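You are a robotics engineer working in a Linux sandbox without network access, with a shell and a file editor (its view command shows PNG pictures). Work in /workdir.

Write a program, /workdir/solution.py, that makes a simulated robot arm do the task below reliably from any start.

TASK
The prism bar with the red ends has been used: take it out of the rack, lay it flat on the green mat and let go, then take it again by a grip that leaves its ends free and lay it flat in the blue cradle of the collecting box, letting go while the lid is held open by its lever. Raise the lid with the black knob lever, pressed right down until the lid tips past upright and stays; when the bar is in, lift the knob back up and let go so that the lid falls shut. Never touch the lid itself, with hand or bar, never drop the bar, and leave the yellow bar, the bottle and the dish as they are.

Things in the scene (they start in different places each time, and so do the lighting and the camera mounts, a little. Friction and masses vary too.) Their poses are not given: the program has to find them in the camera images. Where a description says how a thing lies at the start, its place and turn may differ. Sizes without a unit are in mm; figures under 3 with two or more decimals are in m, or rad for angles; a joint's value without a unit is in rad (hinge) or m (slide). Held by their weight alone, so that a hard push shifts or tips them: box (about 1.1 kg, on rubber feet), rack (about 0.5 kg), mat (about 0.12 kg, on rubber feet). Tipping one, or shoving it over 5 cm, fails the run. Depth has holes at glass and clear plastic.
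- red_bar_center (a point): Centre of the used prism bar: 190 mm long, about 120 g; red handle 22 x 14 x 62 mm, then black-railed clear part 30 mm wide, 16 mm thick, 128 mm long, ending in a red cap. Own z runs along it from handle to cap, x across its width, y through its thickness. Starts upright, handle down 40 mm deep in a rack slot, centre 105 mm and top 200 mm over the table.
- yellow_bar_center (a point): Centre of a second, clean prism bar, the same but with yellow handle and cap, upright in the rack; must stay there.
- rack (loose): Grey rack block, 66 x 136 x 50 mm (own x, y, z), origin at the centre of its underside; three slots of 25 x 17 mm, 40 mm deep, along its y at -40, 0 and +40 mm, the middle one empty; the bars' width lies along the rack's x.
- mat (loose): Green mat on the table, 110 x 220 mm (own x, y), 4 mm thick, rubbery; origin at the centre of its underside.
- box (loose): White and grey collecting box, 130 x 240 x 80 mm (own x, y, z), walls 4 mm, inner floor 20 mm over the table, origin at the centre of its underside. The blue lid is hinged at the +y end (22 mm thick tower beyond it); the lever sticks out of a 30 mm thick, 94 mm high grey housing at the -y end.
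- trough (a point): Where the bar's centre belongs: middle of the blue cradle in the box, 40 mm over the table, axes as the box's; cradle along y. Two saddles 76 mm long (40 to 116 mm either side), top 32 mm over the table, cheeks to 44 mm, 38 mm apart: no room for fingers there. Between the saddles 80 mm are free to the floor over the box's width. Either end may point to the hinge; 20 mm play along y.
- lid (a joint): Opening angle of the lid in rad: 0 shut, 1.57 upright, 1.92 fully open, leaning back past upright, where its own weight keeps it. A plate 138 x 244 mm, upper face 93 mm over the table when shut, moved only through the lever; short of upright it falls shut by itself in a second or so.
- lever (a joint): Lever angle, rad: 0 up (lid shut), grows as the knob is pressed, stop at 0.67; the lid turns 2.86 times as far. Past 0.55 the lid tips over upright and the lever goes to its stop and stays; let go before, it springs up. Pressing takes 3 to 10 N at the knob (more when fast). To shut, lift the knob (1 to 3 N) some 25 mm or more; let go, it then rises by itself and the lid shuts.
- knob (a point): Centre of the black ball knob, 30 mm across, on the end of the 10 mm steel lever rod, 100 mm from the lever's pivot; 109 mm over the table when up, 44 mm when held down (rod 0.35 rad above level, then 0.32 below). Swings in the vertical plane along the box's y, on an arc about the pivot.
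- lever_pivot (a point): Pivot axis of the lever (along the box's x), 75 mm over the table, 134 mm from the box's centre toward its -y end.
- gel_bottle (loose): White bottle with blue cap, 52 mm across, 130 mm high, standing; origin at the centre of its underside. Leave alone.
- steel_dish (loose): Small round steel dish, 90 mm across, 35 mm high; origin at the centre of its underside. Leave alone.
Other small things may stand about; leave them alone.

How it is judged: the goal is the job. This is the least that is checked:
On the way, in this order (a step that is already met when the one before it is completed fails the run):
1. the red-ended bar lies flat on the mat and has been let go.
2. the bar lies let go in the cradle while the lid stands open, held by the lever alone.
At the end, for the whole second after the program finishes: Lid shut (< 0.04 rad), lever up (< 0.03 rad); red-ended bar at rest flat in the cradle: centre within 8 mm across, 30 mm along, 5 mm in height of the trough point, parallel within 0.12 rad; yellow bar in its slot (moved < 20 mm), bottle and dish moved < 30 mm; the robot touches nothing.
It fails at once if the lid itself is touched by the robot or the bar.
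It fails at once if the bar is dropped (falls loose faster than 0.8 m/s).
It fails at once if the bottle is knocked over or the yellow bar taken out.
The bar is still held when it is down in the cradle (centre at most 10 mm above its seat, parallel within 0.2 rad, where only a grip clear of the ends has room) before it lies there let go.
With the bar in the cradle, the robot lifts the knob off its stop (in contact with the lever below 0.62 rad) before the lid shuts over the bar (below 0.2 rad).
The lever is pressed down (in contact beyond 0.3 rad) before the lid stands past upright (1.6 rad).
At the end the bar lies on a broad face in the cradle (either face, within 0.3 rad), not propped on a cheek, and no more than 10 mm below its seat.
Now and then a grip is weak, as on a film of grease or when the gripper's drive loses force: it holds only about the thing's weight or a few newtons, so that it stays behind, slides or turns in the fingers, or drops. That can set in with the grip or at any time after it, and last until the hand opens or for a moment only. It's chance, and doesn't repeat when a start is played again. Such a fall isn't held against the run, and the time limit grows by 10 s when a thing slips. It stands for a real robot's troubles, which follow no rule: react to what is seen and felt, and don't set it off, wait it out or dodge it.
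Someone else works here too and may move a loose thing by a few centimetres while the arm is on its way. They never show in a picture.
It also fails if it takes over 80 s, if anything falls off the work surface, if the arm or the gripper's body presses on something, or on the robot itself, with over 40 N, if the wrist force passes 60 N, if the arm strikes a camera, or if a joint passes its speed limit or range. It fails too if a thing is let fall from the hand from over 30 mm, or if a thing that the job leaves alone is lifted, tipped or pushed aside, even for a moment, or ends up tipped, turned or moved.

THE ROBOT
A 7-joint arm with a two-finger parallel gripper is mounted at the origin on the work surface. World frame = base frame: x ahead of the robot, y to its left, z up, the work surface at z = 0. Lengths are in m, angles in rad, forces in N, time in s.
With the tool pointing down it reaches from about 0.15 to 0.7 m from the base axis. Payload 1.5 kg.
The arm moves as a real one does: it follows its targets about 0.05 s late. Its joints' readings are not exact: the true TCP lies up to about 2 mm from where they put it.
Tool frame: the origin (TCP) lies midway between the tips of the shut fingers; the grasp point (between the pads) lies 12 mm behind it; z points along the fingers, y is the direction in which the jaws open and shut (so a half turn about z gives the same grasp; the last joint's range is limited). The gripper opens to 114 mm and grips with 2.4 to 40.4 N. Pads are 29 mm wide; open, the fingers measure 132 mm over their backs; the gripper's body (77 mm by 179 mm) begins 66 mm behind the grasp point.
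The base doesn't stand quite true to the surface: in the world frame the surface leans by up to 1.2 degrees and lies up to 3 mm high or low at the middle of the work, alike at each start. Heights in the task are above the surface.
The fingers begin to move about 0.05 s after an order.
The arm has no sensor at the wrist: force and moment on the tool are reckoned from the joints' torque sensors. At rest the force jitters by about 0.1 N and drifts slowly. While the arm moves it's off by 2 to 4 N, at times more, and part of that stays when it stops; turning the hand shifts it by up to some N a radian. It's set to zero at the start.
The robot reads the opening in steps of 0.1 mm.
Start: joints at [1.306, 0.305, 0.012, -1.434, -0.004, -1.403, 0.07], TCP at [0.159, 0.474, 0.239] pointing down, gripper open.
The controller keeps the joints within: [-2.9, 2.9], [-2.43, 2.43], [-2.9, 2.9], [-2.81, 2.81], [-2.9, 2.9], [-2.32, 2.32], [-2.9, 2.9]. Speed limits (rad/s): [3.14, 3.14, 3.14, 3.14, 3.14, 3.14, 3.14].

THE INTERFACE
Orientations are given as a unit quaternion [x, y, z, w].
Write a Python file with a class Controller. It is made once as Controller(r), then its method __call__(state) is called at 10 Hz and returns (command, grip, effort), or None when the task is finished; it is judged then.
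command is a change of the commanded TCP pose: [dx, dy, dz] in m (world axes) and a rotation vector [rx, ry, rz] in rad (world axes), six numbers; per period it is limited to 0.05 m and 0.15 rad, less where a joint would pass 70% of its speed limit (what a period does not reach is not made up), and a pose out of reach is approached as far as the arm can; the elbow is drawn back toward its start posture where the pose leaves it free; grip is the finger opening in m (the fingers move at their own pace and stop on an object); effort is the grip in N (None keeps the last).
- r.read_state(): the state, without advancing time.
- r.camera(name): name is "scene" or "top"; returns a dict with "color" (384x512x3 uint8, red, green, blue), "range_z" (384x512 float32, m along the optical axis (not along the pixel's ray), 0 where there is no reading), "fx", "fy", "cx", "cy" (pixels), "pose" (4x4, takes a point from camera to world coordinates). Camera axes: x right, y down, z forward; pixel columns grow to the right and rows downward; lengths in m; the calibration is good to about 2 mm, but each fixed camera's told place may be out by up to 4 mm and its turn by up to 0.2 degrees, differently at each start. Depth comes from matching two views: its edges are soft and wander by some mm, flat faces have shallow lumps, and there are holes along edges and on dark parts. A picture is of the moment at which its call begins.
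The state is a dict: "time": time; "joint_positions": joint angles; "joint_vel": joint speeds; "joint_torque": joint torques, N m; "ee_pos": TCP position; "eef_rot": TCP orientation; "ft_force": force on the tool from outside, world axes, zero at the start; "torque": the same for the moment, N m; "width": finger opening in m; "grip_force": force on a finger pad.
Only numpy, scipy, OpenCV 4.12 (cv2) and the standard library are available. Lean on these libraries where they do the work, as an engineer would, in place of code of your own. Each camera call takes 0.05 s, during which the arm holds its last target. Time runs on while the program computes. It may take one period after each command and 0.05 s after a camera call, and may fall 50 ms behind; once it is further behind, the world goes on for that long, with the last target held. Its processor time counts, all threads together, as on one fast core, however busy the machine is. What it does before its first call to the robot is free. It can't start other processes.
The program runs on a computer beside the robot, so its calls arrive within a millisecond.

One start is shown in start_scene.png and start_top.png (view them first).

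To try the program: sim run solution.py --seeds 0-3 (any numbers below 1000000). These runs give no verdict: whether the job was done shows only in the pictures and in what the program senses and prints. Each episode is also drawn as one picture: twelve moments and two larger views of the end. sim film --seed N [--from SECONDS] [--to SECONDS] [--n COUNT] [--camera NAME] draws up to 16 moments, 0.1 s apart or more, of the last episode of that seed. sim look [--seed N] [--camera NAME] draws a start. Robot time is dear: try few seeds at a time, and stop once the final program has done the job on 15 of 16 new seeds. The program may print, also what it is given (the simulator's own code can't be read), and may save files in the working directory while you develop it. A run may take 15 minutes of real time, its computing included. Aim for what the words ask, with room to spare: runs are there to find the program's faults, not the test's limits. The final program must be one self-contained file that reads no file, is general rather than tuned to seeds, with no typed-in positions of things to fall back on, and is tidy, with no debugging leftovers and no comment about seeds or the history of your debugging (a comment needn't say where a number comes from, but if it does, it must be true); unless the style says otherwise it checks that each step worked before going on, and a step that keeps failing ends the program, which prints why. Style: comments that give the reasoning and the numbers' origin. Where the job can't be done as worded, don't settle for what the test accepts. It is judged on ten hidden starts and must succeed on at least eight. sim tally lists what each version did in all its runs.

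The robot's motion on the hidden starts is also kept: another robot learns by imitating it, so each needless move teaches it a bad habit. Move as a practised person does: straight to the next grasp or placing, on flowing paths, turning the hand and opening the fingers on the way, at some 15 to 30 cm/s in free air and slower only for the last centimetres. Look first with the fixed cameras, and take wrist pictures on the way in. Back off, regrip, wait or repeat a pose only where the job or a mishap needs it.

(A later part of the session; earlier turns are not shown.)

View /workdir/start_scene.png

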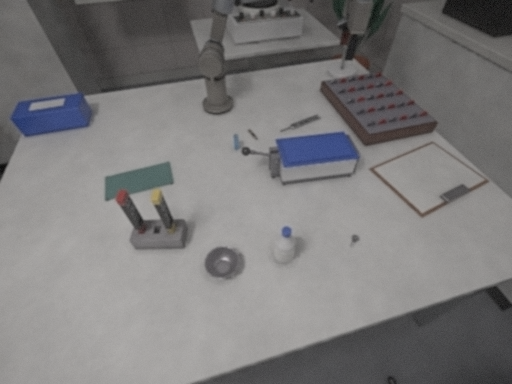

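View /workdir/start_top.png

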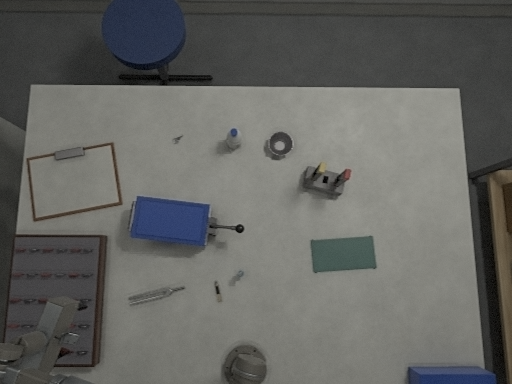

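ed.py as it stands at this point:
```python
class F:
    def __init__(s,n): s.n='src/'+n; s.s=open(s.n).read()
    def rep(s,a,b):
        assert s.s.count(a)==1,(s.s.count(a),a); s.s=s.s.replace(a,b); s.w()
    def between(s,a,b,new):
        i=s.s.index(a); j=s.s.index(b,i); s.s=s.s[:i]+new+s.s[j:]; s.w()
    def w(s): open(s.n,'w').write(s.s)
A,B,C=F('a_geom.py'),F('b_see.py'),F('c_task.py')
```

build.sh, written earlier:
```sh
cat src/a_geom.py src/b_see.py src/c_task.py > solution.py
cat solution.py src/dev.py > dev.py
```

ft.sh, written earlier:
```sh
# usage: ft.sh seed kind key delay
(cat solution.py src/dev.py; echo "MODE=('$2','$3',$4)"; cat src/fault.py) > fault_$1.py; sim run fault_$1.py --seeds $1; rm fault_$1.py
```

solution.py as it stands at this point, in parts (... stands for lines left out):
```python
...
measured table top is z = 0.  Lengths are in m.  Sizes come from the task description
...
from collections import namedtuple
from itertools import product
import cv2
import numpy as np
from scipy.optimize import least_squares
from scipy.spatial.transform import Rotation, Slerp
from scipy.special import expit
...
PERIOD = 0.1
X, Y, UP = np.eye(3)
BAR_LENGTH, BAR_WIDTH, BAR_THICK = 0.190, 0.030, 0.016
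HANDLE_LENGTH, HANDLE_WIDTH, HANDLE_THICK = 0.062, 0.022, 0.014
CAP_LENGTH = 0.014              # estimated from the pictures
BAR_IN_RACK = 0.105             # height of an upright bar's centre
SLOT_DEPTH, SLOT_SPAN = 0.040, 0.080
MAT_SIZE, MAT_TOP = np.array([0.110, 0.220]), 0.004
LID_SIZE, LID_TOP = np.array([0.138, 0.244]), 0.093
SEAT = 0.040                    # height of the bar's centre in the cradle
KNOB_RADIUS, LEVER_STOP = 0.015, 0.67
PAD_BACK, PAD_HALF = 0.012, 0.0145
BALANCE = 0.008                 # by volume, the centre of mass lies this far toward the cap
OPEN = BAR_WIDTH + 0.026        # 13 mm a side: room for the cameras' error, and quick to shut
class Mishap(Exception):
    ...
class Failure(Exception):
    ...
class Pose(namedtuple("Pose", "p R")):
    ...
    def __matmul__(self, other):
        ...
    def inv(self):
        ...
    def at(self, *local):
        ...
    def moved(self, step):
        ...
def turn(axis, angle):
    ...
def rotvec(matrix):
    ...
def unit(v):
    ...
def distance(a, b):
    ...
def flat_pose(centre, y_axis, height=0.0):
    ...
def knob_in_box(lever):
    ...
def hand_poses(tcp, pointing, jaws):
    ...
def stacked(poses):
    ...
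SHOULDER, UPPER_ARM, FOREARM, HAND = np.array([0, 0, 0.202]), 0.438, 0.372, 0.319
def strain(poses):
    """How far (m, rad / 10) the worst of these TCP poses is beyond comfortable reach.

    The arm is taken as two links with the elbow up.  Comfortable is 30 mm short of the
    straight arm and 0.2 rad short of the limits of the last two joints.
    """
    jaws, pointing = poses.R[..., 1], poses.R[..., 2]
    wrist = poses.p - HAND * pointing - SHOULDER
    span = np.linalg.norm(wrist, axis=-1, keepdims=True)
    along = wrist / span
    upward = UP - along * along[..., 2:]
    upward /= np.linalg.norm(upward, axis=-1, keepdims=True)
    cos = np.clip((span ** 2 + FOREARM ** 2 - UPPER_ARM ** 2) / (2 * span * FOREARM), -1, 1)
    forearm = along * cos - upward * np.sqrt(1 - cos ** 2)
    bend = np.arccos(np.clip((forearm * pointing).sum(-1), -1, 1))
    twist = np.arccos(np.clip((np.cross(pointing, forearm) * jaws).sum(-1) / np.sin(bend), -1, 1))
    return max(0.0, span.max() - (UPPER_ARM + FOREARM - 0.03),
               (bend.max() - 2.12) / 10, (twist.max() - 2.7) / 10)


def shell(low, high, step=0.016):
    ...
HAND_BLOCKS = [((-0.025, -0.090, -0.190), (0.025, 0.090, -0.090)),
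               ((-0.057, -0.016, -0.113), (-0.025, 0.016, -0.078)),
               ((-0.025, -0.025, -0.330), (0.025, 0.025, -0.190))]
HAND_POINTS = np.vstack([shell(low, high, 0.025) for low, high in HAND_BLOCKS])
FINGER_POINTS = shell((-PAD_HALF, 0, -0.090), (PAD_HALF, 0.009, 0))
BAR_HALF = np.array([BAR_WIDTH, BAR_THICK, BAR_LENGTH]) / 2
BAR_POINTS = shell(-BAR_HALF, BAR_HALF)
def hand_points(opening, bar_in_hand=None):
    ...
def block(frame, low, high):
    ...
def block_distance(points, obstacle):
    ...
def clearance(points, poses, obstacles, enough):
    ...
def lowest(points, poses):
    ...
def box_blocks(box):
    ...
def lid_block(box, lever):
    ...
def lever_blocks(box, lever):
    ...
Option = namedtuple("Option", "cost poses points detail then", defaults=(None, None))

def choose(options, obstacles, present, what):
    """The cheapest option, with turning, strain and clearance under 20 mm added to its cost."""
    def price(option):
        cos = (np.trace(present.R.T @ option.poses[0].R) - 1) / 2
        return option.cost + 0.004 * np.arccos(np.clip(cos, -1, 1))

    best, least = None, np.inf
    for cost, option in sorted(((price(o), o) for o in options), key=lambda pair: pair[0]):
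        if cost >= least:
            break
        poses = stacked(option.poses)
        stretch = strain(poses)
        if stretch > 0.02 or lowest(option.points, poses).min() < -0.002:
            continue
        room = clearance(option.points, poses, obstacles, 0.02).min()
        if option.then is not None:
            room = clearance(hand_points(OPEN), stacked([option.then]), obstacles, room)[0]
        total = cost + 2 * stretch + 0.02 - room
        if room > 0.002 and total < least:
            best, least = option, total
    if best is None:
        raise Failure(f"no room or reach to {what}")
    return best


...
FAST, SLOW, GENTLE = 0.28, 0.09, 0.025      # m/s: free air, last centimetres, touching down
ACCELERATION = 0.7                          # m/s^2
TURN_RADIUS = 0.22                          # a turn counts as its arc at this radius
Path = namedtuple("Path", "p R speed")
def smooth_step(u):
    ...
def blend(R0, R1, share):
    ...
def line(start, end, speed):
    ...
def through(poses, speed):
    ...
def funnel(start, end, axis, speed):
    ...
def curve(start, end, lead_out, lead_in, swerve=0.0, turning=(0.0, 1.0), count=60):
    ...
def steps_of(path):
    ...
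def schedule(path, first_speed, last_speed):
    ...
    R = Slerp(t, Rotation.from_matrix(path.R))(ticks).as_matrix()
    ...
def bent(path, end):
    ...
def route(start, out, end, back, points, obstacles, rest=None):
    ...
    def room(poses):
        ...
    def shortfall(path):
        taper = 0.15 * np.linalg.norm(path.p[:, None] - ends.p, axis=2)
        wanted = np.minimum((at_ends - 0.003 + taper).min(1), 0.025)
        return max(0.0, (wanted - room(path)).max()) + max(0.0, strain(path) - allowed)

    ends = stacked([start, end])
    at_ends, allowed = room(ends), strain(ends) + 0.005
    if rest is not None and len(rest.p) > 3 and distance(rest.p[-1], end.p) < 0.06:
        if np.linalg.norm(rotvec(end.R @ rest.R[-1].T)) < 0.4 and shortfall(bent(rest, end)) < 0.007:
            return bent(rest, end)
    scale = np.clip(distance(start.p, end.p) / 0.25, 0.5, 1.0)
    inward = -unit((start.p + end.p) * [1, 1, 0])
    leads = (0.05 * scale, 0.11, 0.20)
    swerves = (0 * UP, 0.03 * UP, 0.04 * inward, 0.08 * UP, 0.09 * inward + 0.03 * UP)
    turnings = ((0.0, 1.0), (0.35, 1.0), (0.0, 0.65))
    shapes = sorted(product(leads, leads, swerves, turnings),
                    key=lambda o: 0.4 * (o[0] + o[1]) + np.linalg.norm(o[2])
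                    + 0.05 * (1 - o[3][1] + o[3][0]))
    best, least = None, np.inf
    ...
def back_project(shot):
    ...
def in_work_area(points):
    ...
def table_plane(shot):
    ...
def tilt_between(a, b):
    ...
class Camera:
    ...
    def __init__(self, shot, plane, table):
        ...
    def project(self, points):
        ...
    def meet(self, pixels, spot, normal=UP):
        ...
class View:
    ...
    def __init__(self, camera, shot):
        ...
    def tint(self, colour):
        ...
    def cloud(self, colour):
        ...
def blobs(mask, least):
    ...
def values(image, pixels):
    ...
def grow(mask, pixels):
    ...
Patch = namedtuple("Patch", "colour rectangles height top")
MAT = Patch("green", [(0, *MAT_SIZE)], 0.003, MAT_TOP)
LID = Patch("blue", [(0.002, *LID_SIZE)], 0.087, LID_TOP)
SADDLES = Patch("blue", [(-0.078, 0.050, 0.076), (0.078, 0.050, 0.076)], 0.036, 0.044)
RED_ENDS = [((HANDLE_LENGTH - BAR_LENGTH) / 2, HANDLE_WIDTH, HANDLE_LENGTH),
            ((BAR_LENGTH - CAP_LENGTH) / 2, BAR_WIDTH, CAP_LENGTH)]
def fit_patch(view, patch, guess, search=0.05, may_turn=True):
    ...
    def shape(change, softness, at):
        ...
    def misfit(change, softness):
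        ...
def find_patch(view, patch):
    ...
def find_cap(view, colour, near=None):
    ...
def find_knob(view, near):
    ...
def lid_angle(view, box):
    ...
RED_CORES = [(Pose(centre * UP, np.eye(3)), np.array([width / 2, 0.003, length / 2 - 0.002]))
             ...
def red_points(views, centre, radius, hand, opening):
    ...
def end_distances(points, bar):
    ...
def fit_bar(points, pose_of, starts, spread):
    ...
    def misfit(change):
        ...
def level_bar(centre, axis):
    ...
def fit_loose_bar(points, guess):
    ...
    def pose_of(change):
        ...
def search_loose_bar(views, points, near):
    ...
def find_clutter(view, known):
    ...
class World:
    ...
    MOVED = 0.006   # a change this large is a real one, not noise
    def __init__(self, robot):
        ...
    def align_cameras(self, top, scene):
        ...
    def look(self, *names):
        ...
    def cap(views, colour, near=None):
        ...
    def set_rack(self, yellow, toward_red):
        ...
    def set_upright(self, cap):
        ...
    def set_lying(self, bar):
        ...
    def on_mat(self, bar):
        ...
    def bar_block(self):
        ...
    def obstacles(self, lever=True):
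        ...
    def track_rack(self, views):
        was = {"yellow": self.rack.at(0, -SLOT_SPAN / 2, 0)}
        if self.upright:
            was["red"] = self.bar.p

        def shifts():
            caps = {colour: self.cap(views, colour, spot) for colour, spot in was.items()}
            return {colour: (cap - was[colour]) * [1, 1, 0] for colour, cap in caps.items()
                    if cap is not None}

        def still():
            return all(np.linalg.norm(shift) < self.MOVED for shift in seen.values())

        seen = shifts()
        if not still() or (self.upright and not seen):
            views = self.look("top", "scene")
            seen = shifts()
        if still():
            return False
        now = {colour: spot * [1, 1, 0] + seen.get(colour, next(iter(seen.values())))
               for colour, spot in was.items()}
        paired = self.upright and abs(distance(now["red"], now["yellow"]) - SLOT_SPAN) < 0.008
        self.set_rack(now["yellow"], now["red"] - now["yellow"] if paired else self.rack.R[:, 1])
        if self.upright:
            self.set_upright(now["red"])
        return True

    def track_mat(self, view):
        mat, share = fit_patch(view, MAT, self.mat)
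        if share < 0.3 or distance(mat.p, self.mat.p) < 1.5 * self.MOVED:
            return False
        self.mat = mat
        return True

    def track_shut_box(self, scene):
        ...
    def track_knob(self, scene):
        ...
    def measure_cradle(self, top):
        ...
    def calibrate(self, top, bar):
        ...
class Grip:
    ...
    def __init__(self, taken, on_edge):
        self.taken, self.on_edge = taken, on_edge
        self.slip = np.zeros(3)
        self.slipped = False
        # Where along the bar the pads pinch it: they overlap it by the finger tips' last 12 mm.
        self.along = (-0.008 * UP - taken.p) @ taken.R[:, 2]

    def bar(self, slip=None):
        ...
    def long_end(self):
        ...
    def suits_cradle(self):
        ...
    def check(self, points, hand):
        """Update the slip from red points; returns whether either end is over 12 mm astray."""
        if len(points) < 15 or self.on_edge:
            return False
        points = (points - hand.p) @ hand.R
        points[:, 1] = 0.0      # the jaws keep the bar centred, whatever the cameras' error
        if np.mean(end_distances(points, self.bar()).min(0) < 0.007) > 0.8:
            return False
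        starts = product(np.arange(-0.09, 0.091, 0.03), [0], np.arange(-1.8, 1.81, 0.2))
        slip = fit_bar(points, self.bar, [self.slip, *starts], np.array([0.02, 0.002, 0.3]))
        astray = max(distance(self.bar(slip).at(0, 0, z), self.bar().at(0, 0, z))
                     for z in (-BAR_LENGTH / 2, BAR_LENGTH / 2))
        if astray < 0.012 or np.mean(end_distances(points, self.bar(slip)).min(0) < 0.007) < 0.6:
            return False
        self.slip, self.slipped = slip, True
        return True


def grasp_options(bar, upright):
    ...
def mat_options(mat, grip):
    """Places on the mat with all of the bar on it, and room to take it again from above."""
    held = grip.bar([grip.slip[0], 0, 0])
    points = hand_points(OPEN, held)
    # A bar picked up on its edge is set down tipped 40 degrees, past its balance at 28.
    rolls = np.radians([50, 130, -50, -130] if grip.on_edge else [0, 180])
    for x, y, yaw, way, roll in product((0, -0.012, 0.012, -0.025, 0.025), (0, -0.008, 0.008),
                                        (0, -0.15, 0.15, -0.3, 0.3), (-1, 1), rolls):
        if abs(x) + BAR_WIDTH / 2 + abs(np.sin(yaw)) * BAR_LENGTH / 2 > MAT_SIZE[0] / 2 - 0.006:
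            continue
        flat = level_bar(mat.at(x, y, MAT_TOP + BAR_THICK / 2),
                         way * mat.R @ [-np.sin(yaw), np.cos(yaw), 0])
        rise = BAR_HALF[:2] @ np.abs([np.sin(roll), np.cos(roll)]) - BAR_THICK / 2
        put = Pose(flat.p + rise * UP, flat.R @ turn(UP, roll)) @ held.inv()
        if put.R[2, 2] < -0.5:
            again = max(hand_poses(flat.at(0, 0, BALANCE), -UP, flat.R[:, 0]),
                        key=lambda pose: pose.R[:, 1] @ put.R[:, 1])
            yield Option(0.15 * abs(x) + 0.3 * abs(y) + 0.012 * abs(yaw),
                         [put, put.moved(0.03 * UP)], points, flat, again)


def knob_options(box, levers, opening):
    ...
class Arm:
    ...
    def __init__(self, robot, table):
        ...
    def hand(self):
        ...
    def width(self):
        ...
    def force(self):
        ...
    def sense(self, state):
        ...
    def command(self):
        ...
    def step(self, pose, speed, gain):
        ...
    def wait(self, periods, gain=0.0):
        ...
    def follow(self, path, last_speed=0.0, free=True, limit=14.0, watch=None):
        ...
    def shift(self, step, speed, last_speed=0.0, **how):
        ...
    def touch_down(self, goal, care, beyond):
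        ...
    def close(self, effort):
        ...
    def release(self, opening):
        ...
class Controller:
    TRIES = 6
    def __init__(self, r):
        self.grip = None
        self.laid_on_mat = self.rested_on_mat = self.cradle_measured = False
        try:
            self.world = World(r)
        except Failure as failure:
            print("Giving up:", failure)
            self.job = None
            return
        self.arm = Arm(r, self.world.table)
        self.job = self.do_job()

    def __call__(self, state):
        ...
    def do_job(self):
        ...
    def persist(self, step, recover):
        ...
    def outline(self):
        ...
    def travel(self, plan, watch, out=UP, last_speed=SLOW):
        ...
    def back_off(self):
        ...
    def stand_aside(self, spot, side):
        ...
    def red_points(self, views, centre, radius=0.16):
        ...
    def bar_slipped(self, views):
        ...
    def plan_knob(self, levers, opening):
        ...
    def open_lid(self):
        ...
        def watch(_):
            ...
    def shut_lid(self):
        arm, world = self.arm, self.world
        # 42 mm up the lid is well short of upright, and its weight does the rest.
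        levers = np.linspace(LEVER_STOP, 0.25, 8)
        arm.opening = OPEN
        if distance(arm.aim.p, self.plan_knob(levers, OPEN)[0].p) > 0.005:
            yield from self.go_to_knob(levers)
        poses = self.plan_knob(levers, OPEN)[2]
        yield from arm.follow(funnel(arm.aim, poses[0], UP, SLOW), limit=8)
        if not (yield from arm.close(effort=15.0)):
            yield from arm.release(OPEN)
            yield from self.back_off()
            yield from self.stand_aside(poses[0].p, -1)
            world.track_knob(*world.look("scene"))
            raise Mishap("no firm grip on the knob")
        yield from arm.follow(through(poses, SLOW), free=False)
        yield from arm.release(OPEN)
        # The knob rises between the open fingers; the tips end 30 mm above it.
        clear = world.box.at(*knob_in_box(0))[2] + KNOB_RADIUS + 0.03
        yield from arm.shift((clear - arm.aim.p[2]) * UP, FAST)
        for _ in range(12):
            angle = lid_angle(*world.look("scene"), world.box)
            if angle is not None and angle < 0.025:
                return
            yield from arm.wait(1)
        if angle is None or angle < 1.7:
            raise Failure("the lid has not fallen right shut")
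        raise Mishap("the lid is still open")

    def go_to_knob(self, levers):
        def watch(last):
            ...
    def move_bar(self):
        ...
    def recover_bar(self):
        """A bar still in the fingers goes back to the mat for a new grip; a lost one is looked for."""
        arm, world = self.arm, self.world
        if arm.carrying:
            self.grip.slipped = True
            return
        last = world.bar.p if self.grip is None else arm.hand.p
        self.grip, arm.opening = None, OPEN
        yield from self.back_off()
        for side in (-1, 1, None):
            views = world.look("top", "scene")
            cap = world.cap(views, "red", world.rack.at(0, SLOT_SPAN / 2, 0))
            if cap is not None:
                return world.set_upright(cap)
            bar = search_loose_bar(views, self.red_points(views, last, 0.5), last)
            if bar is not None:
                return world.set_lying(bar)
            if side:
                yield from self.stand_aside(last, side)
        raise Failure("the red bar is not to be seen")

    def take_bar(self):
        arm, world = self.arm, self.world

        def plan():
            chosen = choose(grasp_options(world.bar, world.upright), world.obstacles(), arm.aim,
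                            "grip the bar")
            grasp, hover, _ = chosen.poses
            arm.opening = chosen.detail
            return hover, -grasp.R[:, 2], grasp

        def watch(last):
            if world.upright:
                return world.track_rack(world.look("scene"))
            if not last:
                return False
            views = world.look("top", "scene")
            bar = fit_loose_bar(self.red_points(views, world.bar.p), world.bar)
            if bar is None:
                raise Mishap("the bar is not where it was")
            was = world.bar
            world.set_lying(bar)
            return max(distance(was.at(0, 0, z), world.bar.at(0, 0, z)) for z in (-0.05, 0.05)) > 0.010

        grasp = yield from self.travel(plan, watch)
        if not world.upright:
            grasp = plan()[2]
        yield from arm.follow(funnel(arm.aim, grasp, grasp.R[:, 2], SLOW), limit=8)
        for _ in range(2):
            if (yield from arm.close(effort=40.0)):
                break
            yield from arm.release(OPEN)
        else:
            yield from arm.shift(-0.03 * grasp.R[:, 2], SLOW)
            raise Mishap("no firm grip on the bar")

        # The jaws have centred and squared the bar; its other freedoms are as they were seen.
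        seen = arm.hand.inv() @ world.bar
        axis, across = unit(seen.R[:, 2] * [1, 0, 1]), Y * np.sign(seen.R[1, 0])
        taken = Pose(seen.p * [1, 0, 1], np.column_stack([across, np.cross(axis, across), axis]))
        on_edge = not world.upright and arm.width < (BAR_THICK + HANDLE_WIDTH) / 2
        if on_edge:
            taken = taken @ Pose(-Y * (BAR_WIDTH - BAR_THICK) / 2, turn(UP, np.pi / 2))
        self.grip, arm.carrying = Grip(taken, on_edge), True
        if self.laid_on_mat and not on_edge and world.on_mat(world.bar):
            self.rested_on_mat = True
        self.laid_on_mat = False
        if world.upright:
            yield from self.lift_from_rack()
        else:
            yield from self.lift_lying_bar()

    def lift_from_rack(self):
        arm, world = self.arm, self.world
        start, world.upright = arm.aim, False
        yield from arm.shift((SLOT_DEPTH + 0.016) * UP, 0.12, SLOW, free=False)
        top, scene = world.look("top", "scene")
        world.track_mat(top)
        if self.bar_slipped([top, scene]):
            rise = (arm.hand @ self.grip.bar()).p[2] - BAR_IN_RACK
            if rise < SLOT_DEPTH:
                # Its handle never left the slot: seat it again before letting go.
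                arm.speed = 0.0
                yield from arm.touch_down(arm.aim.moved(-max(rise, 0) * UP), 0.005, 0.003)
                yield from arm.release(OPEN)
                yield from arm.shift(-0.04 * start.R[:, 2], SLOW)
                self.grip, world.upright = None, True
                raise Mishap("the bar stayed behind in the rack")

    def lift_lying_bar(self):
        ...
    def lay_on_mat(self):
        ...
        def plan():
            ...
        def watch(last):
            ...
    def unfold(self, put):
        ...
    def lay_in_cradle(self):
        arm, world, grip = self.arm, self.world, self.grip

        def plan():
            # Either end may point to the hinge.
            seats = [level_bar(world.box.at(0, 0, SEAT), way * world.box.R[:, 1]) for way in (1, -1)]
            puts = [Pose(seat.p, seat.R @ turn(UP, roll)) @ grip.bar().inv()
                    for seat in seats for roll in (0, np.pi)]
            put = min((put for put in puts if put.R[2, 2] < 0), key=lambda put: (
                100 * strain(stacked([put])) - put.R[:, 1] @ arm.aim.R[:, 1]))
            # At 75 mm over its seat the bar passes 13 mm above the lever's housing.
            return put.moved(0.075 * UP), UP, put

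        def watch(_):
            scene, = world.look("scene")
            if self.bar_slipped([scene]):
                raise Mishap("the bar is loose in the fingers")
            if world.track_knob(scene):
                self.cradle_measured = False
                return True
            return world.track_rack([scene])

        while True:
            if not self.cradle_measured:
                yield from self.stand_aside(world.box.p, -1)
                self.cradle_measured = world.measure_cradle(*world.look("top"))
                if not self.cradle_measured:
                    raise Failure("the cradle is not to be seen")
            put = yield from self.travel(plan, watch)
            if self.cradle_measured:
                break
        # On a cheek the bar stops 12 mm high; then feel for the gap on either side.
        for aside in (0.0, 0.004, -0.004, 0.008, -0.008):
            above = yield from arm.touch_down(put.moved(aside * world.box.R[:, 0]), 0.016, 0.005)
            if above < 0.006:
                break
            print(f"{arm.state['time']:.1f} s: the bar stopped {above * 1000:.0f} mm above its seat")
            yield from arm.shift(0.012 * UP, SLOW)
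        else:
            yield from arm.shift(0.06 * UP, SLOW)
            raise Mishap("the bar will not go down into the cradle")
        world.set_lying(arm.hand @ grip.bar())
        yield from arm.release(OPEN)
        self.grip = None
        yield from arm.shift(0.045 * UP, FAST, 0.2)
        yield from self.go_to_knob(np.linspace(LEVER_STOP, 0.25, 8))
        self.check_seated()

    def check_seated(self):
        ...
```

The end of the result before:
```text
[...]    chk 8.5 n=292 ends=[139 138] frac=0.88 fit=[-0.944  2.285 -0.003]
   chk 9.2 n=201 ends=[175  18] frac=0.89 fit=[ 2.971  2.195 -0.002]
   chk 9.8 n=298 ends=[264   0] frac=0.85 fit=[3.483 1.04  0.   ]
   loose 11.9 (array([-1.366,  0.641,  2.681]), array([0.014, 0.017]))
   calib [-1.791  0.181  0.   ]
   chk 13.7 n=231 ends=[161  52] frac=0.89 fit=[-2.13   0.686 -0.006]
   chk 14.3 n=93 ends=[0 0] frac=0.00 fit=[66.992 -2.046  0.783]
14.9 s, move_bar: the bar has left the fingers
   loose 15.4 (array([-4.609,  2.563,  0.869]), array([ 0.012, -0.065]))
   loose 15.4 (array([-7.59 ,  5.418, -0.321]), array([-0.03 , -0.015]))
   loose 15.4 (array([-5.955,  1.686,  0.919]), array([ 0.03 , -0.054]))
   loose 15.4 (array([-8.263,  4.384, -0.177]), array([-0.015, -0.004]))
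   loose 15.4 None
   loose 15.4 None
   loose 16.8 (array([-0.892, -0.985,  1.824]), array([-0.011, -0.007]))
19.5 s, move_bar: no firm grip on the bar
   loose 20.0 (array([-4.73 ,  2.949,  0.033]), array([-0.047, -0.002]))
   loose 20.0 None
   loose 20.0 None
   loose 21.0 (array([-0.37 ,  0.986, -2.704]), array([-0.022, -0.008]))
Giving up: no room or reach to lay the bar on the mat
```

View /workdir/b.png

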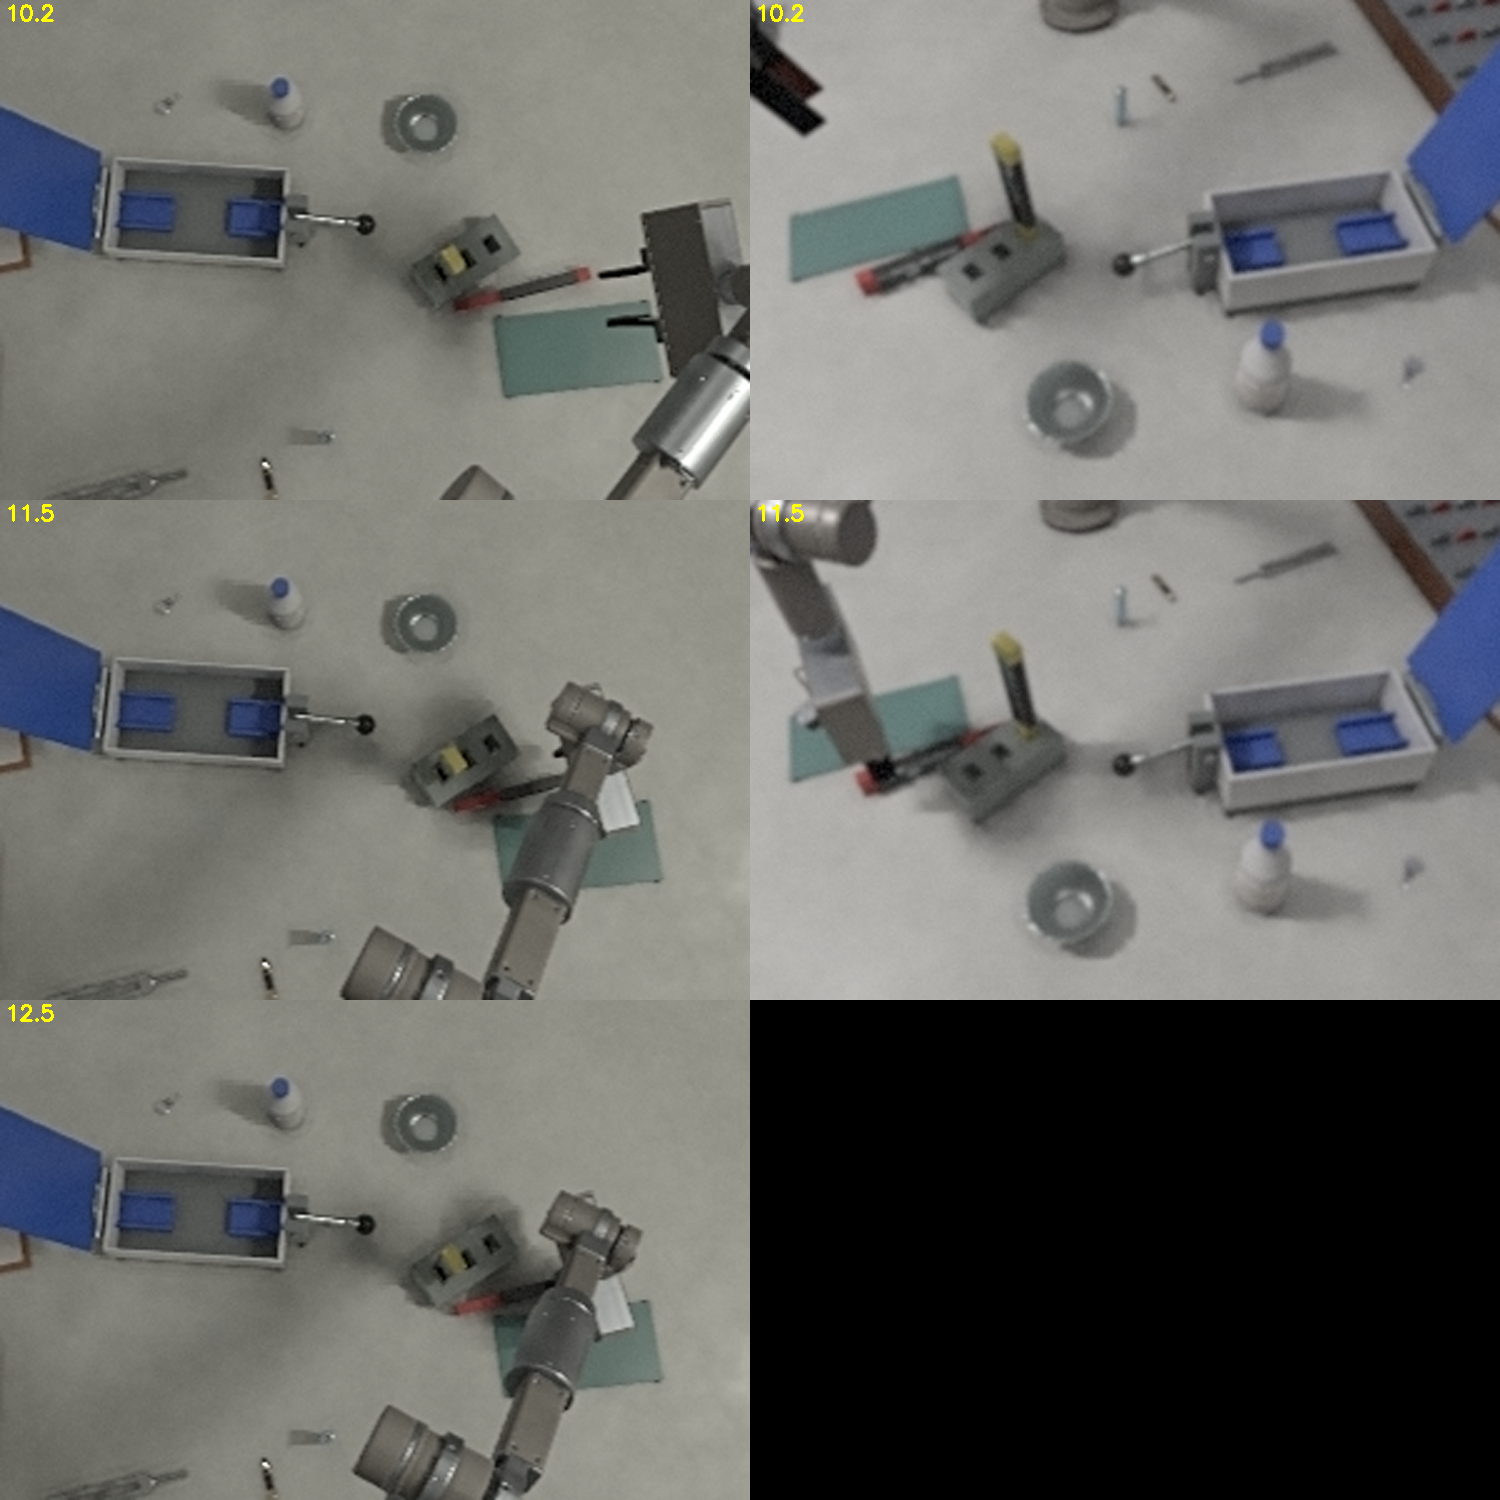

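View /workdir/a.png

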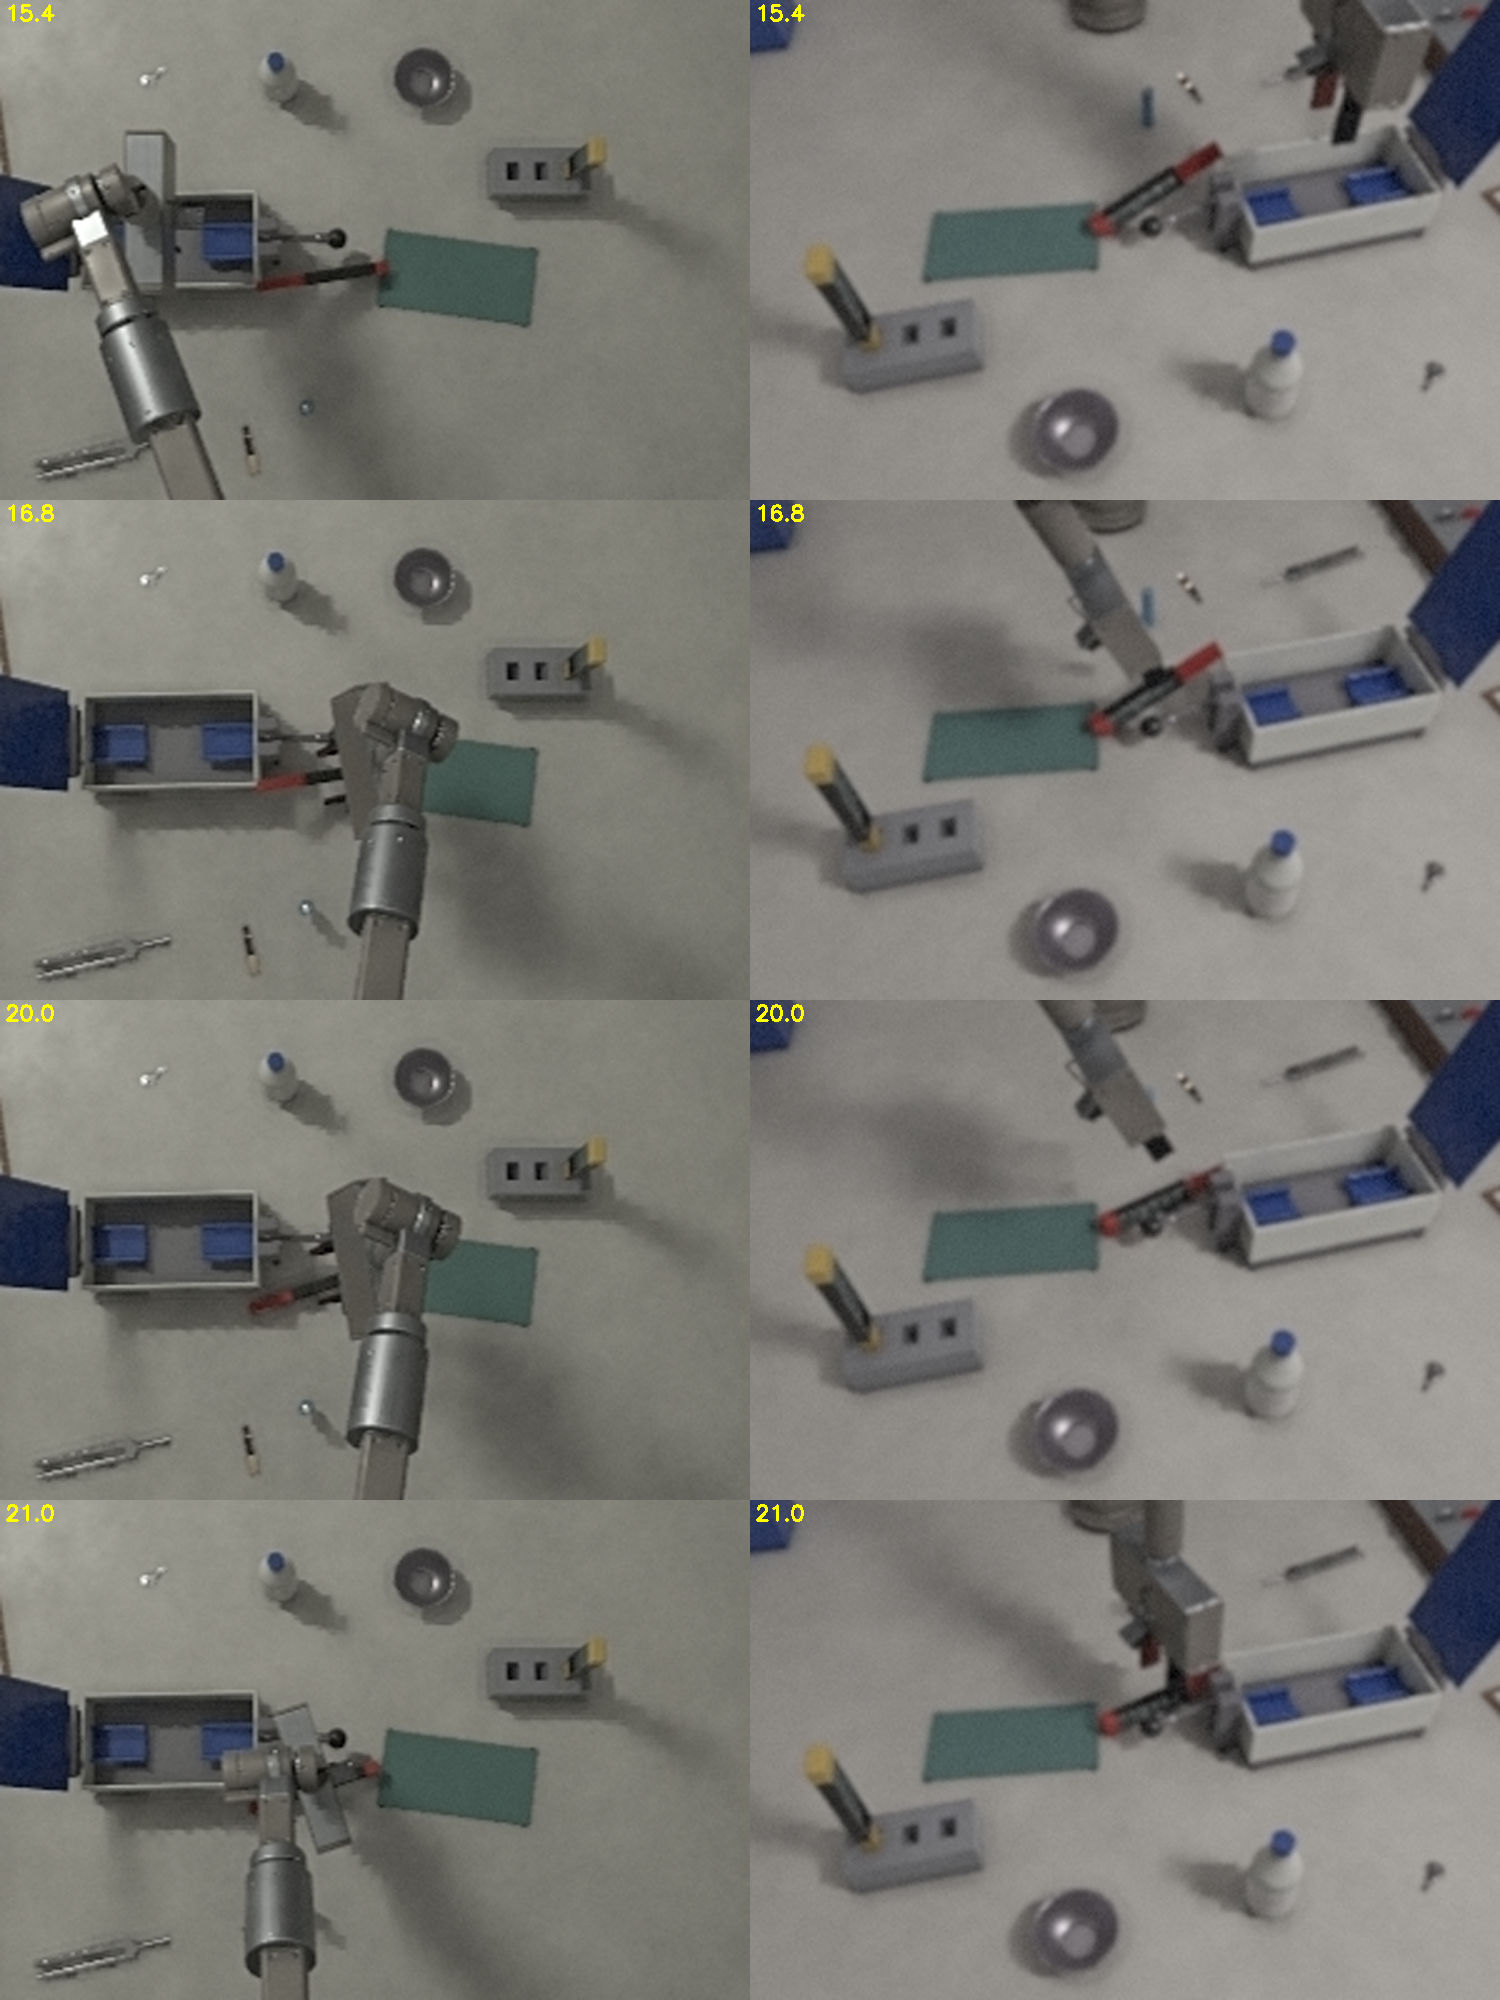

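```bash
cd /workdir; python3 - <<'E'
from ed import *
C.rep('''        self.slipped = False
''','''        self.slipped = False
        # Set down tipped, a bar held on edge leaves the lower finger little room to open.
        self.opening = BAR_THICK + 0.009 if on_edge else OPEN
''')
C.rep("points = hand_points(OPEN, held)","points = hand_points(grip.opening, held)")
C.rep('''        yield from arm.release(OPEN)
        self.grip, self.laid_on_mat''','''        yield from arm.release(grip.opening)
        self.grip, self.laid_on_mat''')
C.between("        if len(points) < 15 or","            return False\n        points","        if len(points) < 30 or self.on_edge:\n")
C.between("        starts = product(np.arange","        astray =",'''
        def downhill(slip):
            # This tells a sunken cap from a risen handle when only one end shows.
            return hand.R[2] @ (self.bar(slip).p - self.taken.p) < 0.012

        starts = product(np.linspace(-0.09, 0.09, 10), [0], np.linspace(-1.8, 1.8, 19))
        slip = fit_bar(points, self.bar, [self.slip, *filter(downhill, starts)],
                       np.array([0.02, 0.002, 0.3]))
''')
C.rep("        if astray < 0.012 or np.mean(end_distances(points, self.bar(slip)).min(0) < 0.007) < 0.6:","        explained = np.mean(end_distances(points, self.bar(slip)).min(0) < 0.007)\n        if astray < 0.012 or explained < 0.6 or not downhill(slip):")
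C.between("        for _ in range(2):\n            if (yield from arm.close","            yield from arm.shift(-0.03",'''        if not (yield from arm.close(effort=40.0)):
            yield from arm.release(opening)
''')
C.rep("        for _ in range(2)","") if "        for _ in range(2)" in C.s else None
C.rep('''        yield from arm.follow(funnel(arm.aim, grasp, grasp.R[:, 2], SLOW), limit=8)
''','''        opening = arm.opening
        yield from arm.follow(funnel(arm.aim, grasp, grasp.R[:, 2], SLOW), limit=8)
''')
C.rep('''            views = world.look("top", "scene")
            cap = world.cap(''','''            views = world.look("top", "scene")
            world.track_rack(views)
            world.track_mat(views[0])
            cap = world.cap(''')
C.rep("self.grip, arm.opening = None, OPEN\n","self.grip, arm.opening, world.upright = None, OPEN, False\n")
C.rep("self.grip, world.upright = None, True\n","self.grip = None\n")
C.rep("0.005, 0.003)","0.005, 0.006)")
E
sh build.sh;  sh ft.sh 2 loose lift_from_rack 0 & sh ft.sh 16 drop lay_on_mat/travel 5 & sh ft.sh 3 drop lay_in_cradle/travel 8 & sh ft.sh 6 drop lay_in_cradle/travel 15; wait
```

```text
seed 16: ran (14.12 s, 0.17 s of it while the program computed)
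  peaks (forces smoothed over 0.04 s; joint_speed as a share of its limit): {'wrist_N': 8.28, 'joint_speed': 0.49}; upsets: ['mat was moved 20 mm at 6.5 s']
  printed:
    /workdir/data/e_0.3160
    inject ('drop', 'lay_on_mat/travel', 5) 8.8
    9.4 s: the bar has slid -30 mm and swung -1.08 rad in the fingers
    9.4 s, move_bar: the bar swings in the fingers
    9.7 s, move_bar: the bar has left the fingers
    Giving up: no clear way for the hand
seed 16 drawn, picture: /workdir/pics/film_49_16.png
1 run
seed 3: ran (23.11 s, 0.26 s of it while the program computed)
  peaks (forces smoothed over 0.04 s; joint_speed as a share of its limit): {'wrist_N': 8.73, 'joint_speed': 0.48}; upsets: ['mat was moved 25 mm at 2.5 s']
  printed:
    /workdir/data/e_0.3520
    inject ('drop', 'lay_in_cradle/travel', 8) 14.0
    14.9 s, move_bar: the bar has left the fingers
    18.8 s, move_bar: no firm grip on the bar
    Giving up: no clear way for the hand
seed 3 drawn, picture: /workdir/pics/film_50_3.png
1 run
seed 6: ran (28.97 s, 0.07 s of it while the program computed)
  peaks (forces smoothed over 0.04 s; joint_speed as a share of its limit): {'wrist_N': 8.24, 'joint_speed': 0.47}
  printed:
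    /workdir/data/e_0.3224
    inject ('drop', 'lay_in_cradle/travel', 15) 14.6
    15.4 s, move_bar: the bar has left the fingers
    Done: the bar is in the cradle and the lid is shut.
seed 6 drawn, picture: /workdir/pics/film_51_6.png
1 run
seed 2: ran (26.57 s, 0.07 s of it while the program computed)
  peaks (forces smoothed over 0.04 s; joint_speed as a share of its limit): {'wrist_N': 7.22, 'joint_speed': 0.61}; upsets: ['mat was moved 19 mm at 3.5 s']
  printed:
    /workdir/data/e_0.3230
    inject ('loose', 'lift_from_rack', 0) 7.3
    7.8 s: the bar has slid -55 mm and swung -0.00 rad in the fingers
    9.1 s, move_bar: the bar stayed behind in the rack
    Done: the bar is in the cradle and the lid is shut.
seed 2 drawn, picture: /workdir/pics/film_52_2.png
1 run
```

```bash
cd /workdir; cat > t8.py <<'E'
exec(open('replay.py').read().split('oc=Grip')[0])
orr=S.route
def rt(start,out,end,back,points,obstacles,rest=None):
    try: return orr(start,out,end,back,points,obstacles,rest)
    except Failure:
        print(start,end,np.linalg.norm(rotvec(end.R@start.R.T)))
        p=curve(start,end,.05*out,.05*back,0*UP,count=12)
        print(clearance(points,p,obstacles,.025),lowest(points,p),[round(strain(Pose(p.p[i:i+1],p.R[i:i+1])),3) for i in range(12)]); raise
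S.route=rt
for nm in sys.argv[1:]:
    print(nm); rb=Rb(pics(nm)); c=Controller(rb)
    for l in pickle.load(open('data/'+nm+'.pkl','rb'))['log']:
        rb.t=l[1]['time']
        if c(l[1]) is None: break
E
python3 t8.py e_0.3160 e_0.3520; sim film --seed 6 --from 14.4 --to 25 --n 16
```

View /workdir/pics/film_51_6.png

```text
e_0.3160
9.4 s: the bar has slid -30 mm and swung -1.08 rad in the fingers
9.4 s, move_bar: the bar swings in the fingers
9.7 s, move_bar: the bar has left the fingers
Pose(p=array([ 0.515, -0.319,  0.037]), R=array([[-0.234,  0.972,  0.007],
       [ 0.972,  0.234, -0.031],
       [-0.032, -0.   , -0.999]])) Pose(p=array([ 0.428, -0.393,  0.055]), R=array([[-0.116,  0.761,  0.638],
       [ 0.993,  0.088,  0.076],
       [ 0.002,  0.643, -0.766]])) 0.7069246818215195
[0.005 0.007 0.013 0.021 0.025 0.025 0.025 0.025 0.025 0.025 0.025 0.025] [0.017 0.029 0.04  0.049 0.056 0.061 0.064 0.065 0.063 0.059 0.051 0.039] [0.0, 0.0, 0.0, 0.0, 0.0, np.float64(0.0), np.float64(0.017), np.float64(0.036), np.float64(0.034), np.float64(0.019), np.float64(0.007), np.float64(0.0)]
Giving up: no clear way for the hand
e_0.3520
14.9 s, move_bar: the bar has left the fingers
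18.8 s, move_bar: no firm grip on the bar
Pose(p=array([0.467, 0.003, 0.035]), R=array([[-0.281,  0.96 ,  0.001],
       [ 0.96 ,  0.281, -0.005],
       [-0.005,  0.   , -1.   ]])) Pose(p=array([ 0.485, -0.202,  0.057]), R=array([[ 0.117,  0.761,  0.638],
       [ 0.993, -0.089, -0.076],
       [-0.001,  0.643, -0.766]])) 0.8003288771643828
[0.018 0.019 0.019 0.019 0.025 0.025 0.025 0.025 0.025 0.025 0.025 0.025] [0.018 0.03  0.041 0.049 0.055 0.06  0.063 0.063 0.062 0.058 0.05  0.039] [0.0, 0.0, 0.0, 0.0, 0.0, 0.0, 0.0, 0.0, np.float64(0.004), np.float64(0.036), 0.0, 0.0]
Giving up: no clear way for the hand
picture: /workdir/pics/part_4_6.png
```

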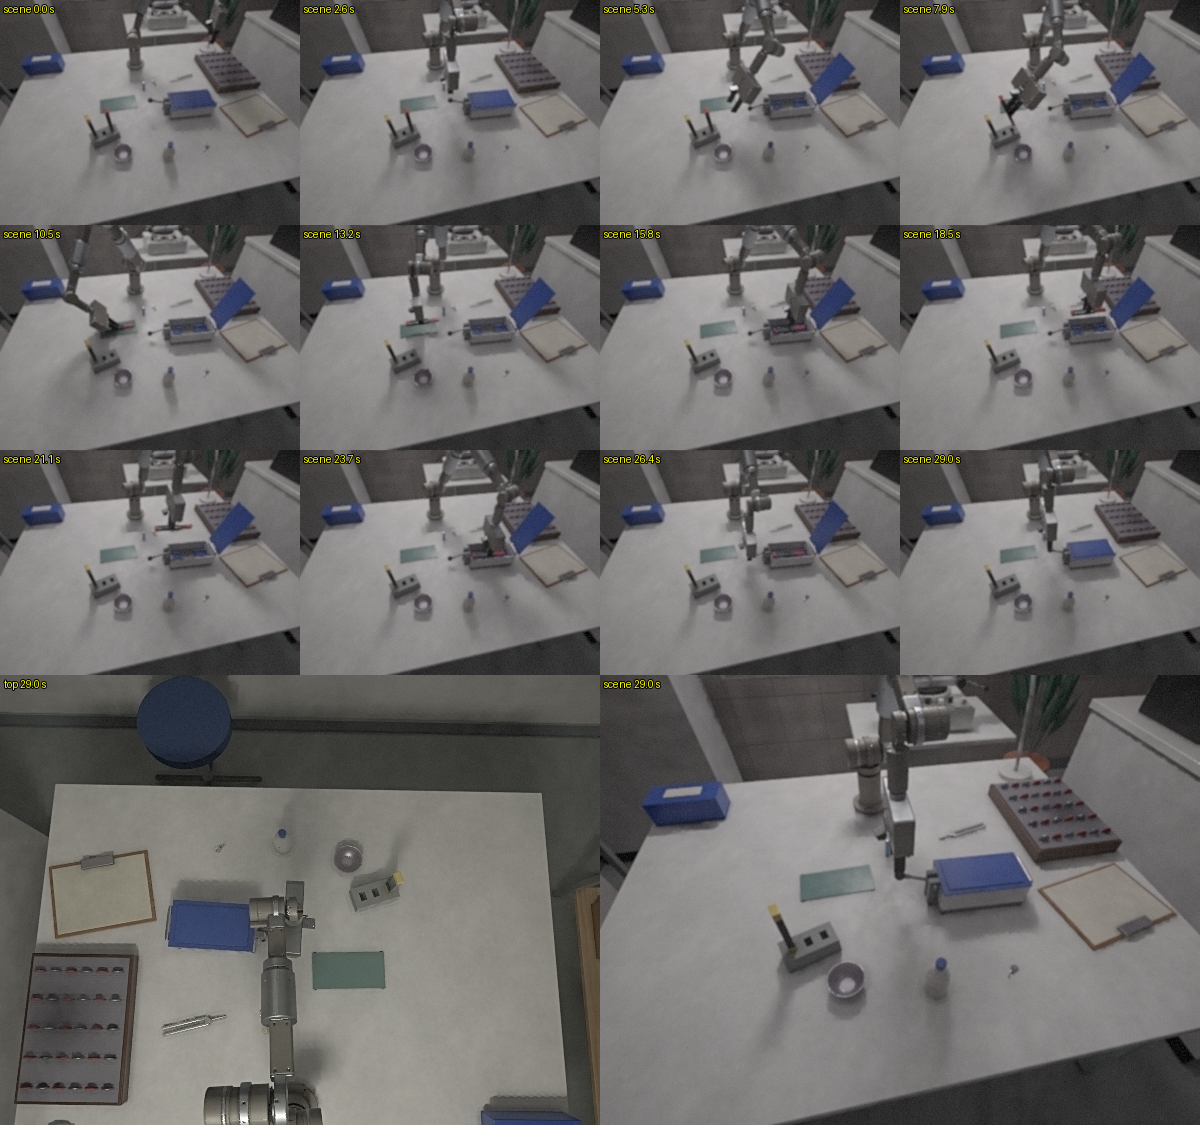

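```bash
cd /workdir; python3 - <<'E'
from ed import *
A.rep("        stretch = strain(poses)\n","        stretch = max(strain(poses), strain(line(present, option.poses[0], FAST)) - strained)\n")
A.rep("    best, least = None, np.inf\n    for cost, option","    strained = strain(stacked([present]))\n    best, least = None, np.inf\n    for cost, option")
A.rep('''straight arm and 0.2 rad short of the limits of the last two joints.''','''straight arm, 0.2 rad short of the limits of the last two joints, and with the wrist
    bent by at least 0.5 rad, since a straight wrist has to spin to turn the hand.''')
A.rep("(bend.max() - 2.12) / 10, (twist","(bend.max() - 2.12) / 10, (0.5 - bend.min()) / 10, (twist")
E
sh build.sh;  OMP_NUM_THREADS=1 python3 t5.py | cut -d' ' -f1,6-18; sh ft.sh 16 drop lay_on_mat/travel 5 & sh ft.sh 3 drop lay_in_cradle/travel 8 & sh ft.sh 14 off lay_in_cradle/travel 0 &  sh ft.sh 19 loose lift_from_rack 0; wait
```

```text
0 grasp c0.000 clr 40 mat c0.000 clr 40 turn 1.6 re c0.000 bottle
1 grasp c0.000 clr 40 mat c0.000 clr 40 turn 1.6 re c0.000 bottle
2 grasp c0.000 clr 40 mat c0.000 clr 40 turn 1.6 re c0.000 bottle
3 grasp c0.000 clr 40 mat c0.000 clr 29 turn 1.6 re c0.000 bottle
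4 grasp c0.000 clr 40 mat c0.000 clr 20 turn 1.6 re c0.000 bottle
5 grasp c0.000 clr 40 mat c0.002 clr 39 turn 1.6 re c0.000 bottle
6 grasp c0.000 clr 40 mat c0.000 clr 40 turn 1.6 re c0.000 bottle
7 grasp c0.000 clr 40 mat c0.000 clr 22 turn 1.6 re c0.000 bottle
8 grasp c0.000 clr 40 mat c0.000 clr 40 turn 1.6 re c0.000 bottle
9 grasp c0.000 clr 40 mat c0.000 clr 35 turn 1.6 re c0.000 bottle
10 grasp c0.005 clr 15 mat c0.000 clr 40 turn 1.6 re c0.000 bottle
11 grasp c0.005 clr 15 mat c0.002 clr 40 turn 1.6 re c0.000 bottle
12 grasp c0.005 clr 15 mat c0.000 clr 40 turn 1.6 re c0.000 bottle
13 grasp c0.000 clr 40 mat c0.000 clr 40 turn 1.6 re c0.000 bottle
14 grasp c0.005 clr 15 mat c0.000 clr 40 turn 1.6 re c0.000 bottle
15 grasp c0.005 clr 15 mat c0.000 clr 40 turn 1.6 re c0.000 bottle
16 grasp c0.005 clr 15 mat c0.000 clr 40 turn 1.6 re c0.000 bottle
17 grasp c0.005 clr 15 mat c0.000 clr 40 turn 1.6 re c0.000 bottle
18 grasp c0.005 clr 15 mat c0.000 clr 40 turn 1.6 re c0.000 bottle
19 grasp c0.005 clr 15 mat c0.000 clr 40 turn 1.6 re c0.000 bottle
20 grasp c0.000 clr 40 mat c0.000 clr 40 turn 1.6 re c0.000 bottle
21 grasp c0.005 clr 15 mat c0.000 clr 40 turn 1.6 re c0.000 bottle
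22 grasp c0.001 clr 40 mat c0.002 clr 40 turn 1.6 re c0.000 bottle
23 grasp c0.000 clr 40 mat c0.002 clr 25 turn 1.6 re c0.000 bottle
seed 14: ran (27.92 s, 0.07 s of it while the program computed)
  peaks (forces smoothed over 0.04 s; joint_speed as a share of its limit): {'wrist_N': 7.2, 'joint_speed': 0.56}
  printed:
    /workdir/data/e_0.3552
    inject ('off', 'lay_in_cradle/travel', 0) 13.7
    Done: the bar is in the cradle and the lid is shut.
seed 14 drawn, picture: /workdir/pics/film_54_14.png
1 run
seed 16: ran (28.02 s, 0.07 s of it while the program computed)
  peaks (forces smoothed over 0.04 s; joint_speed as a share of its limit): {'wrist_N': 8.28, 'joint_speed': 0.51}; upsets: ['mat was moved 20 mm at 6.5 s']
  printed:
    /workdir/data/e_0.3160
    inject ('drop', 'lay_on_mat/travel', 5) 8.8
    9.4 s: the bar has slid -29 mm and swung -1.08 rad in the fingers
    9.4 s, move_bar: the bar swings in the fingers
    9.7 s, move_bar: the bar has left the fingers
    Done: the bar is in the cradle and the lid is shut.
seed 16 drawn, picture: /workdir/pics/film_55_16.png
1 run
seed 3: ran (31.27 s, 0.07 s of it while the program computed)
  peaks (forces smoothed over 0.04 s; joint_speed as a share of its limit): {'wrist_N': 9.84, 'joint_speed': 0.48}; upsets: ['mat was moved 25 mm at 2.5 s']
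  printed:
    /workdir/data/e_0.3520
    inject ('drop', 'lay_in_cradle/travel', 8) 13.9
    14.2 s: the bar has slid 65 mm and swung 0.79 rad in the fingers
    14.2 s, move_bar: the bar is loose in the fingers
    14.8 s, move_bar: the bar has left the fingers
    Done: the bar is in the cradle and the lid is shut.
seed 3 drawn, picture: /workdir/pics/film_56_3.png
1 run
seed 19: ran (31.22 s, 0.07 s of it while the program computed)
  peaks (forces smoothed over 0.04 s; joint_speed as a share of its limit): {'wrist_N': 8.83, 'joint_speed': 0.55}
  printed:
    /workdir/data/e_0.3455
    inject ('loose', 'lift_from_rack', 0) 7.3
    7.8 s: the bar has slid -48 mm and swung 0.01 rad in the fingers
    9.3 s, move_bar: the bar stayed behind in the rack
    Done: the bar is in the cradle and the lid is shut.
seed 19 drawn, picture: /workdir/pics/film_53_19.png
1 run
```

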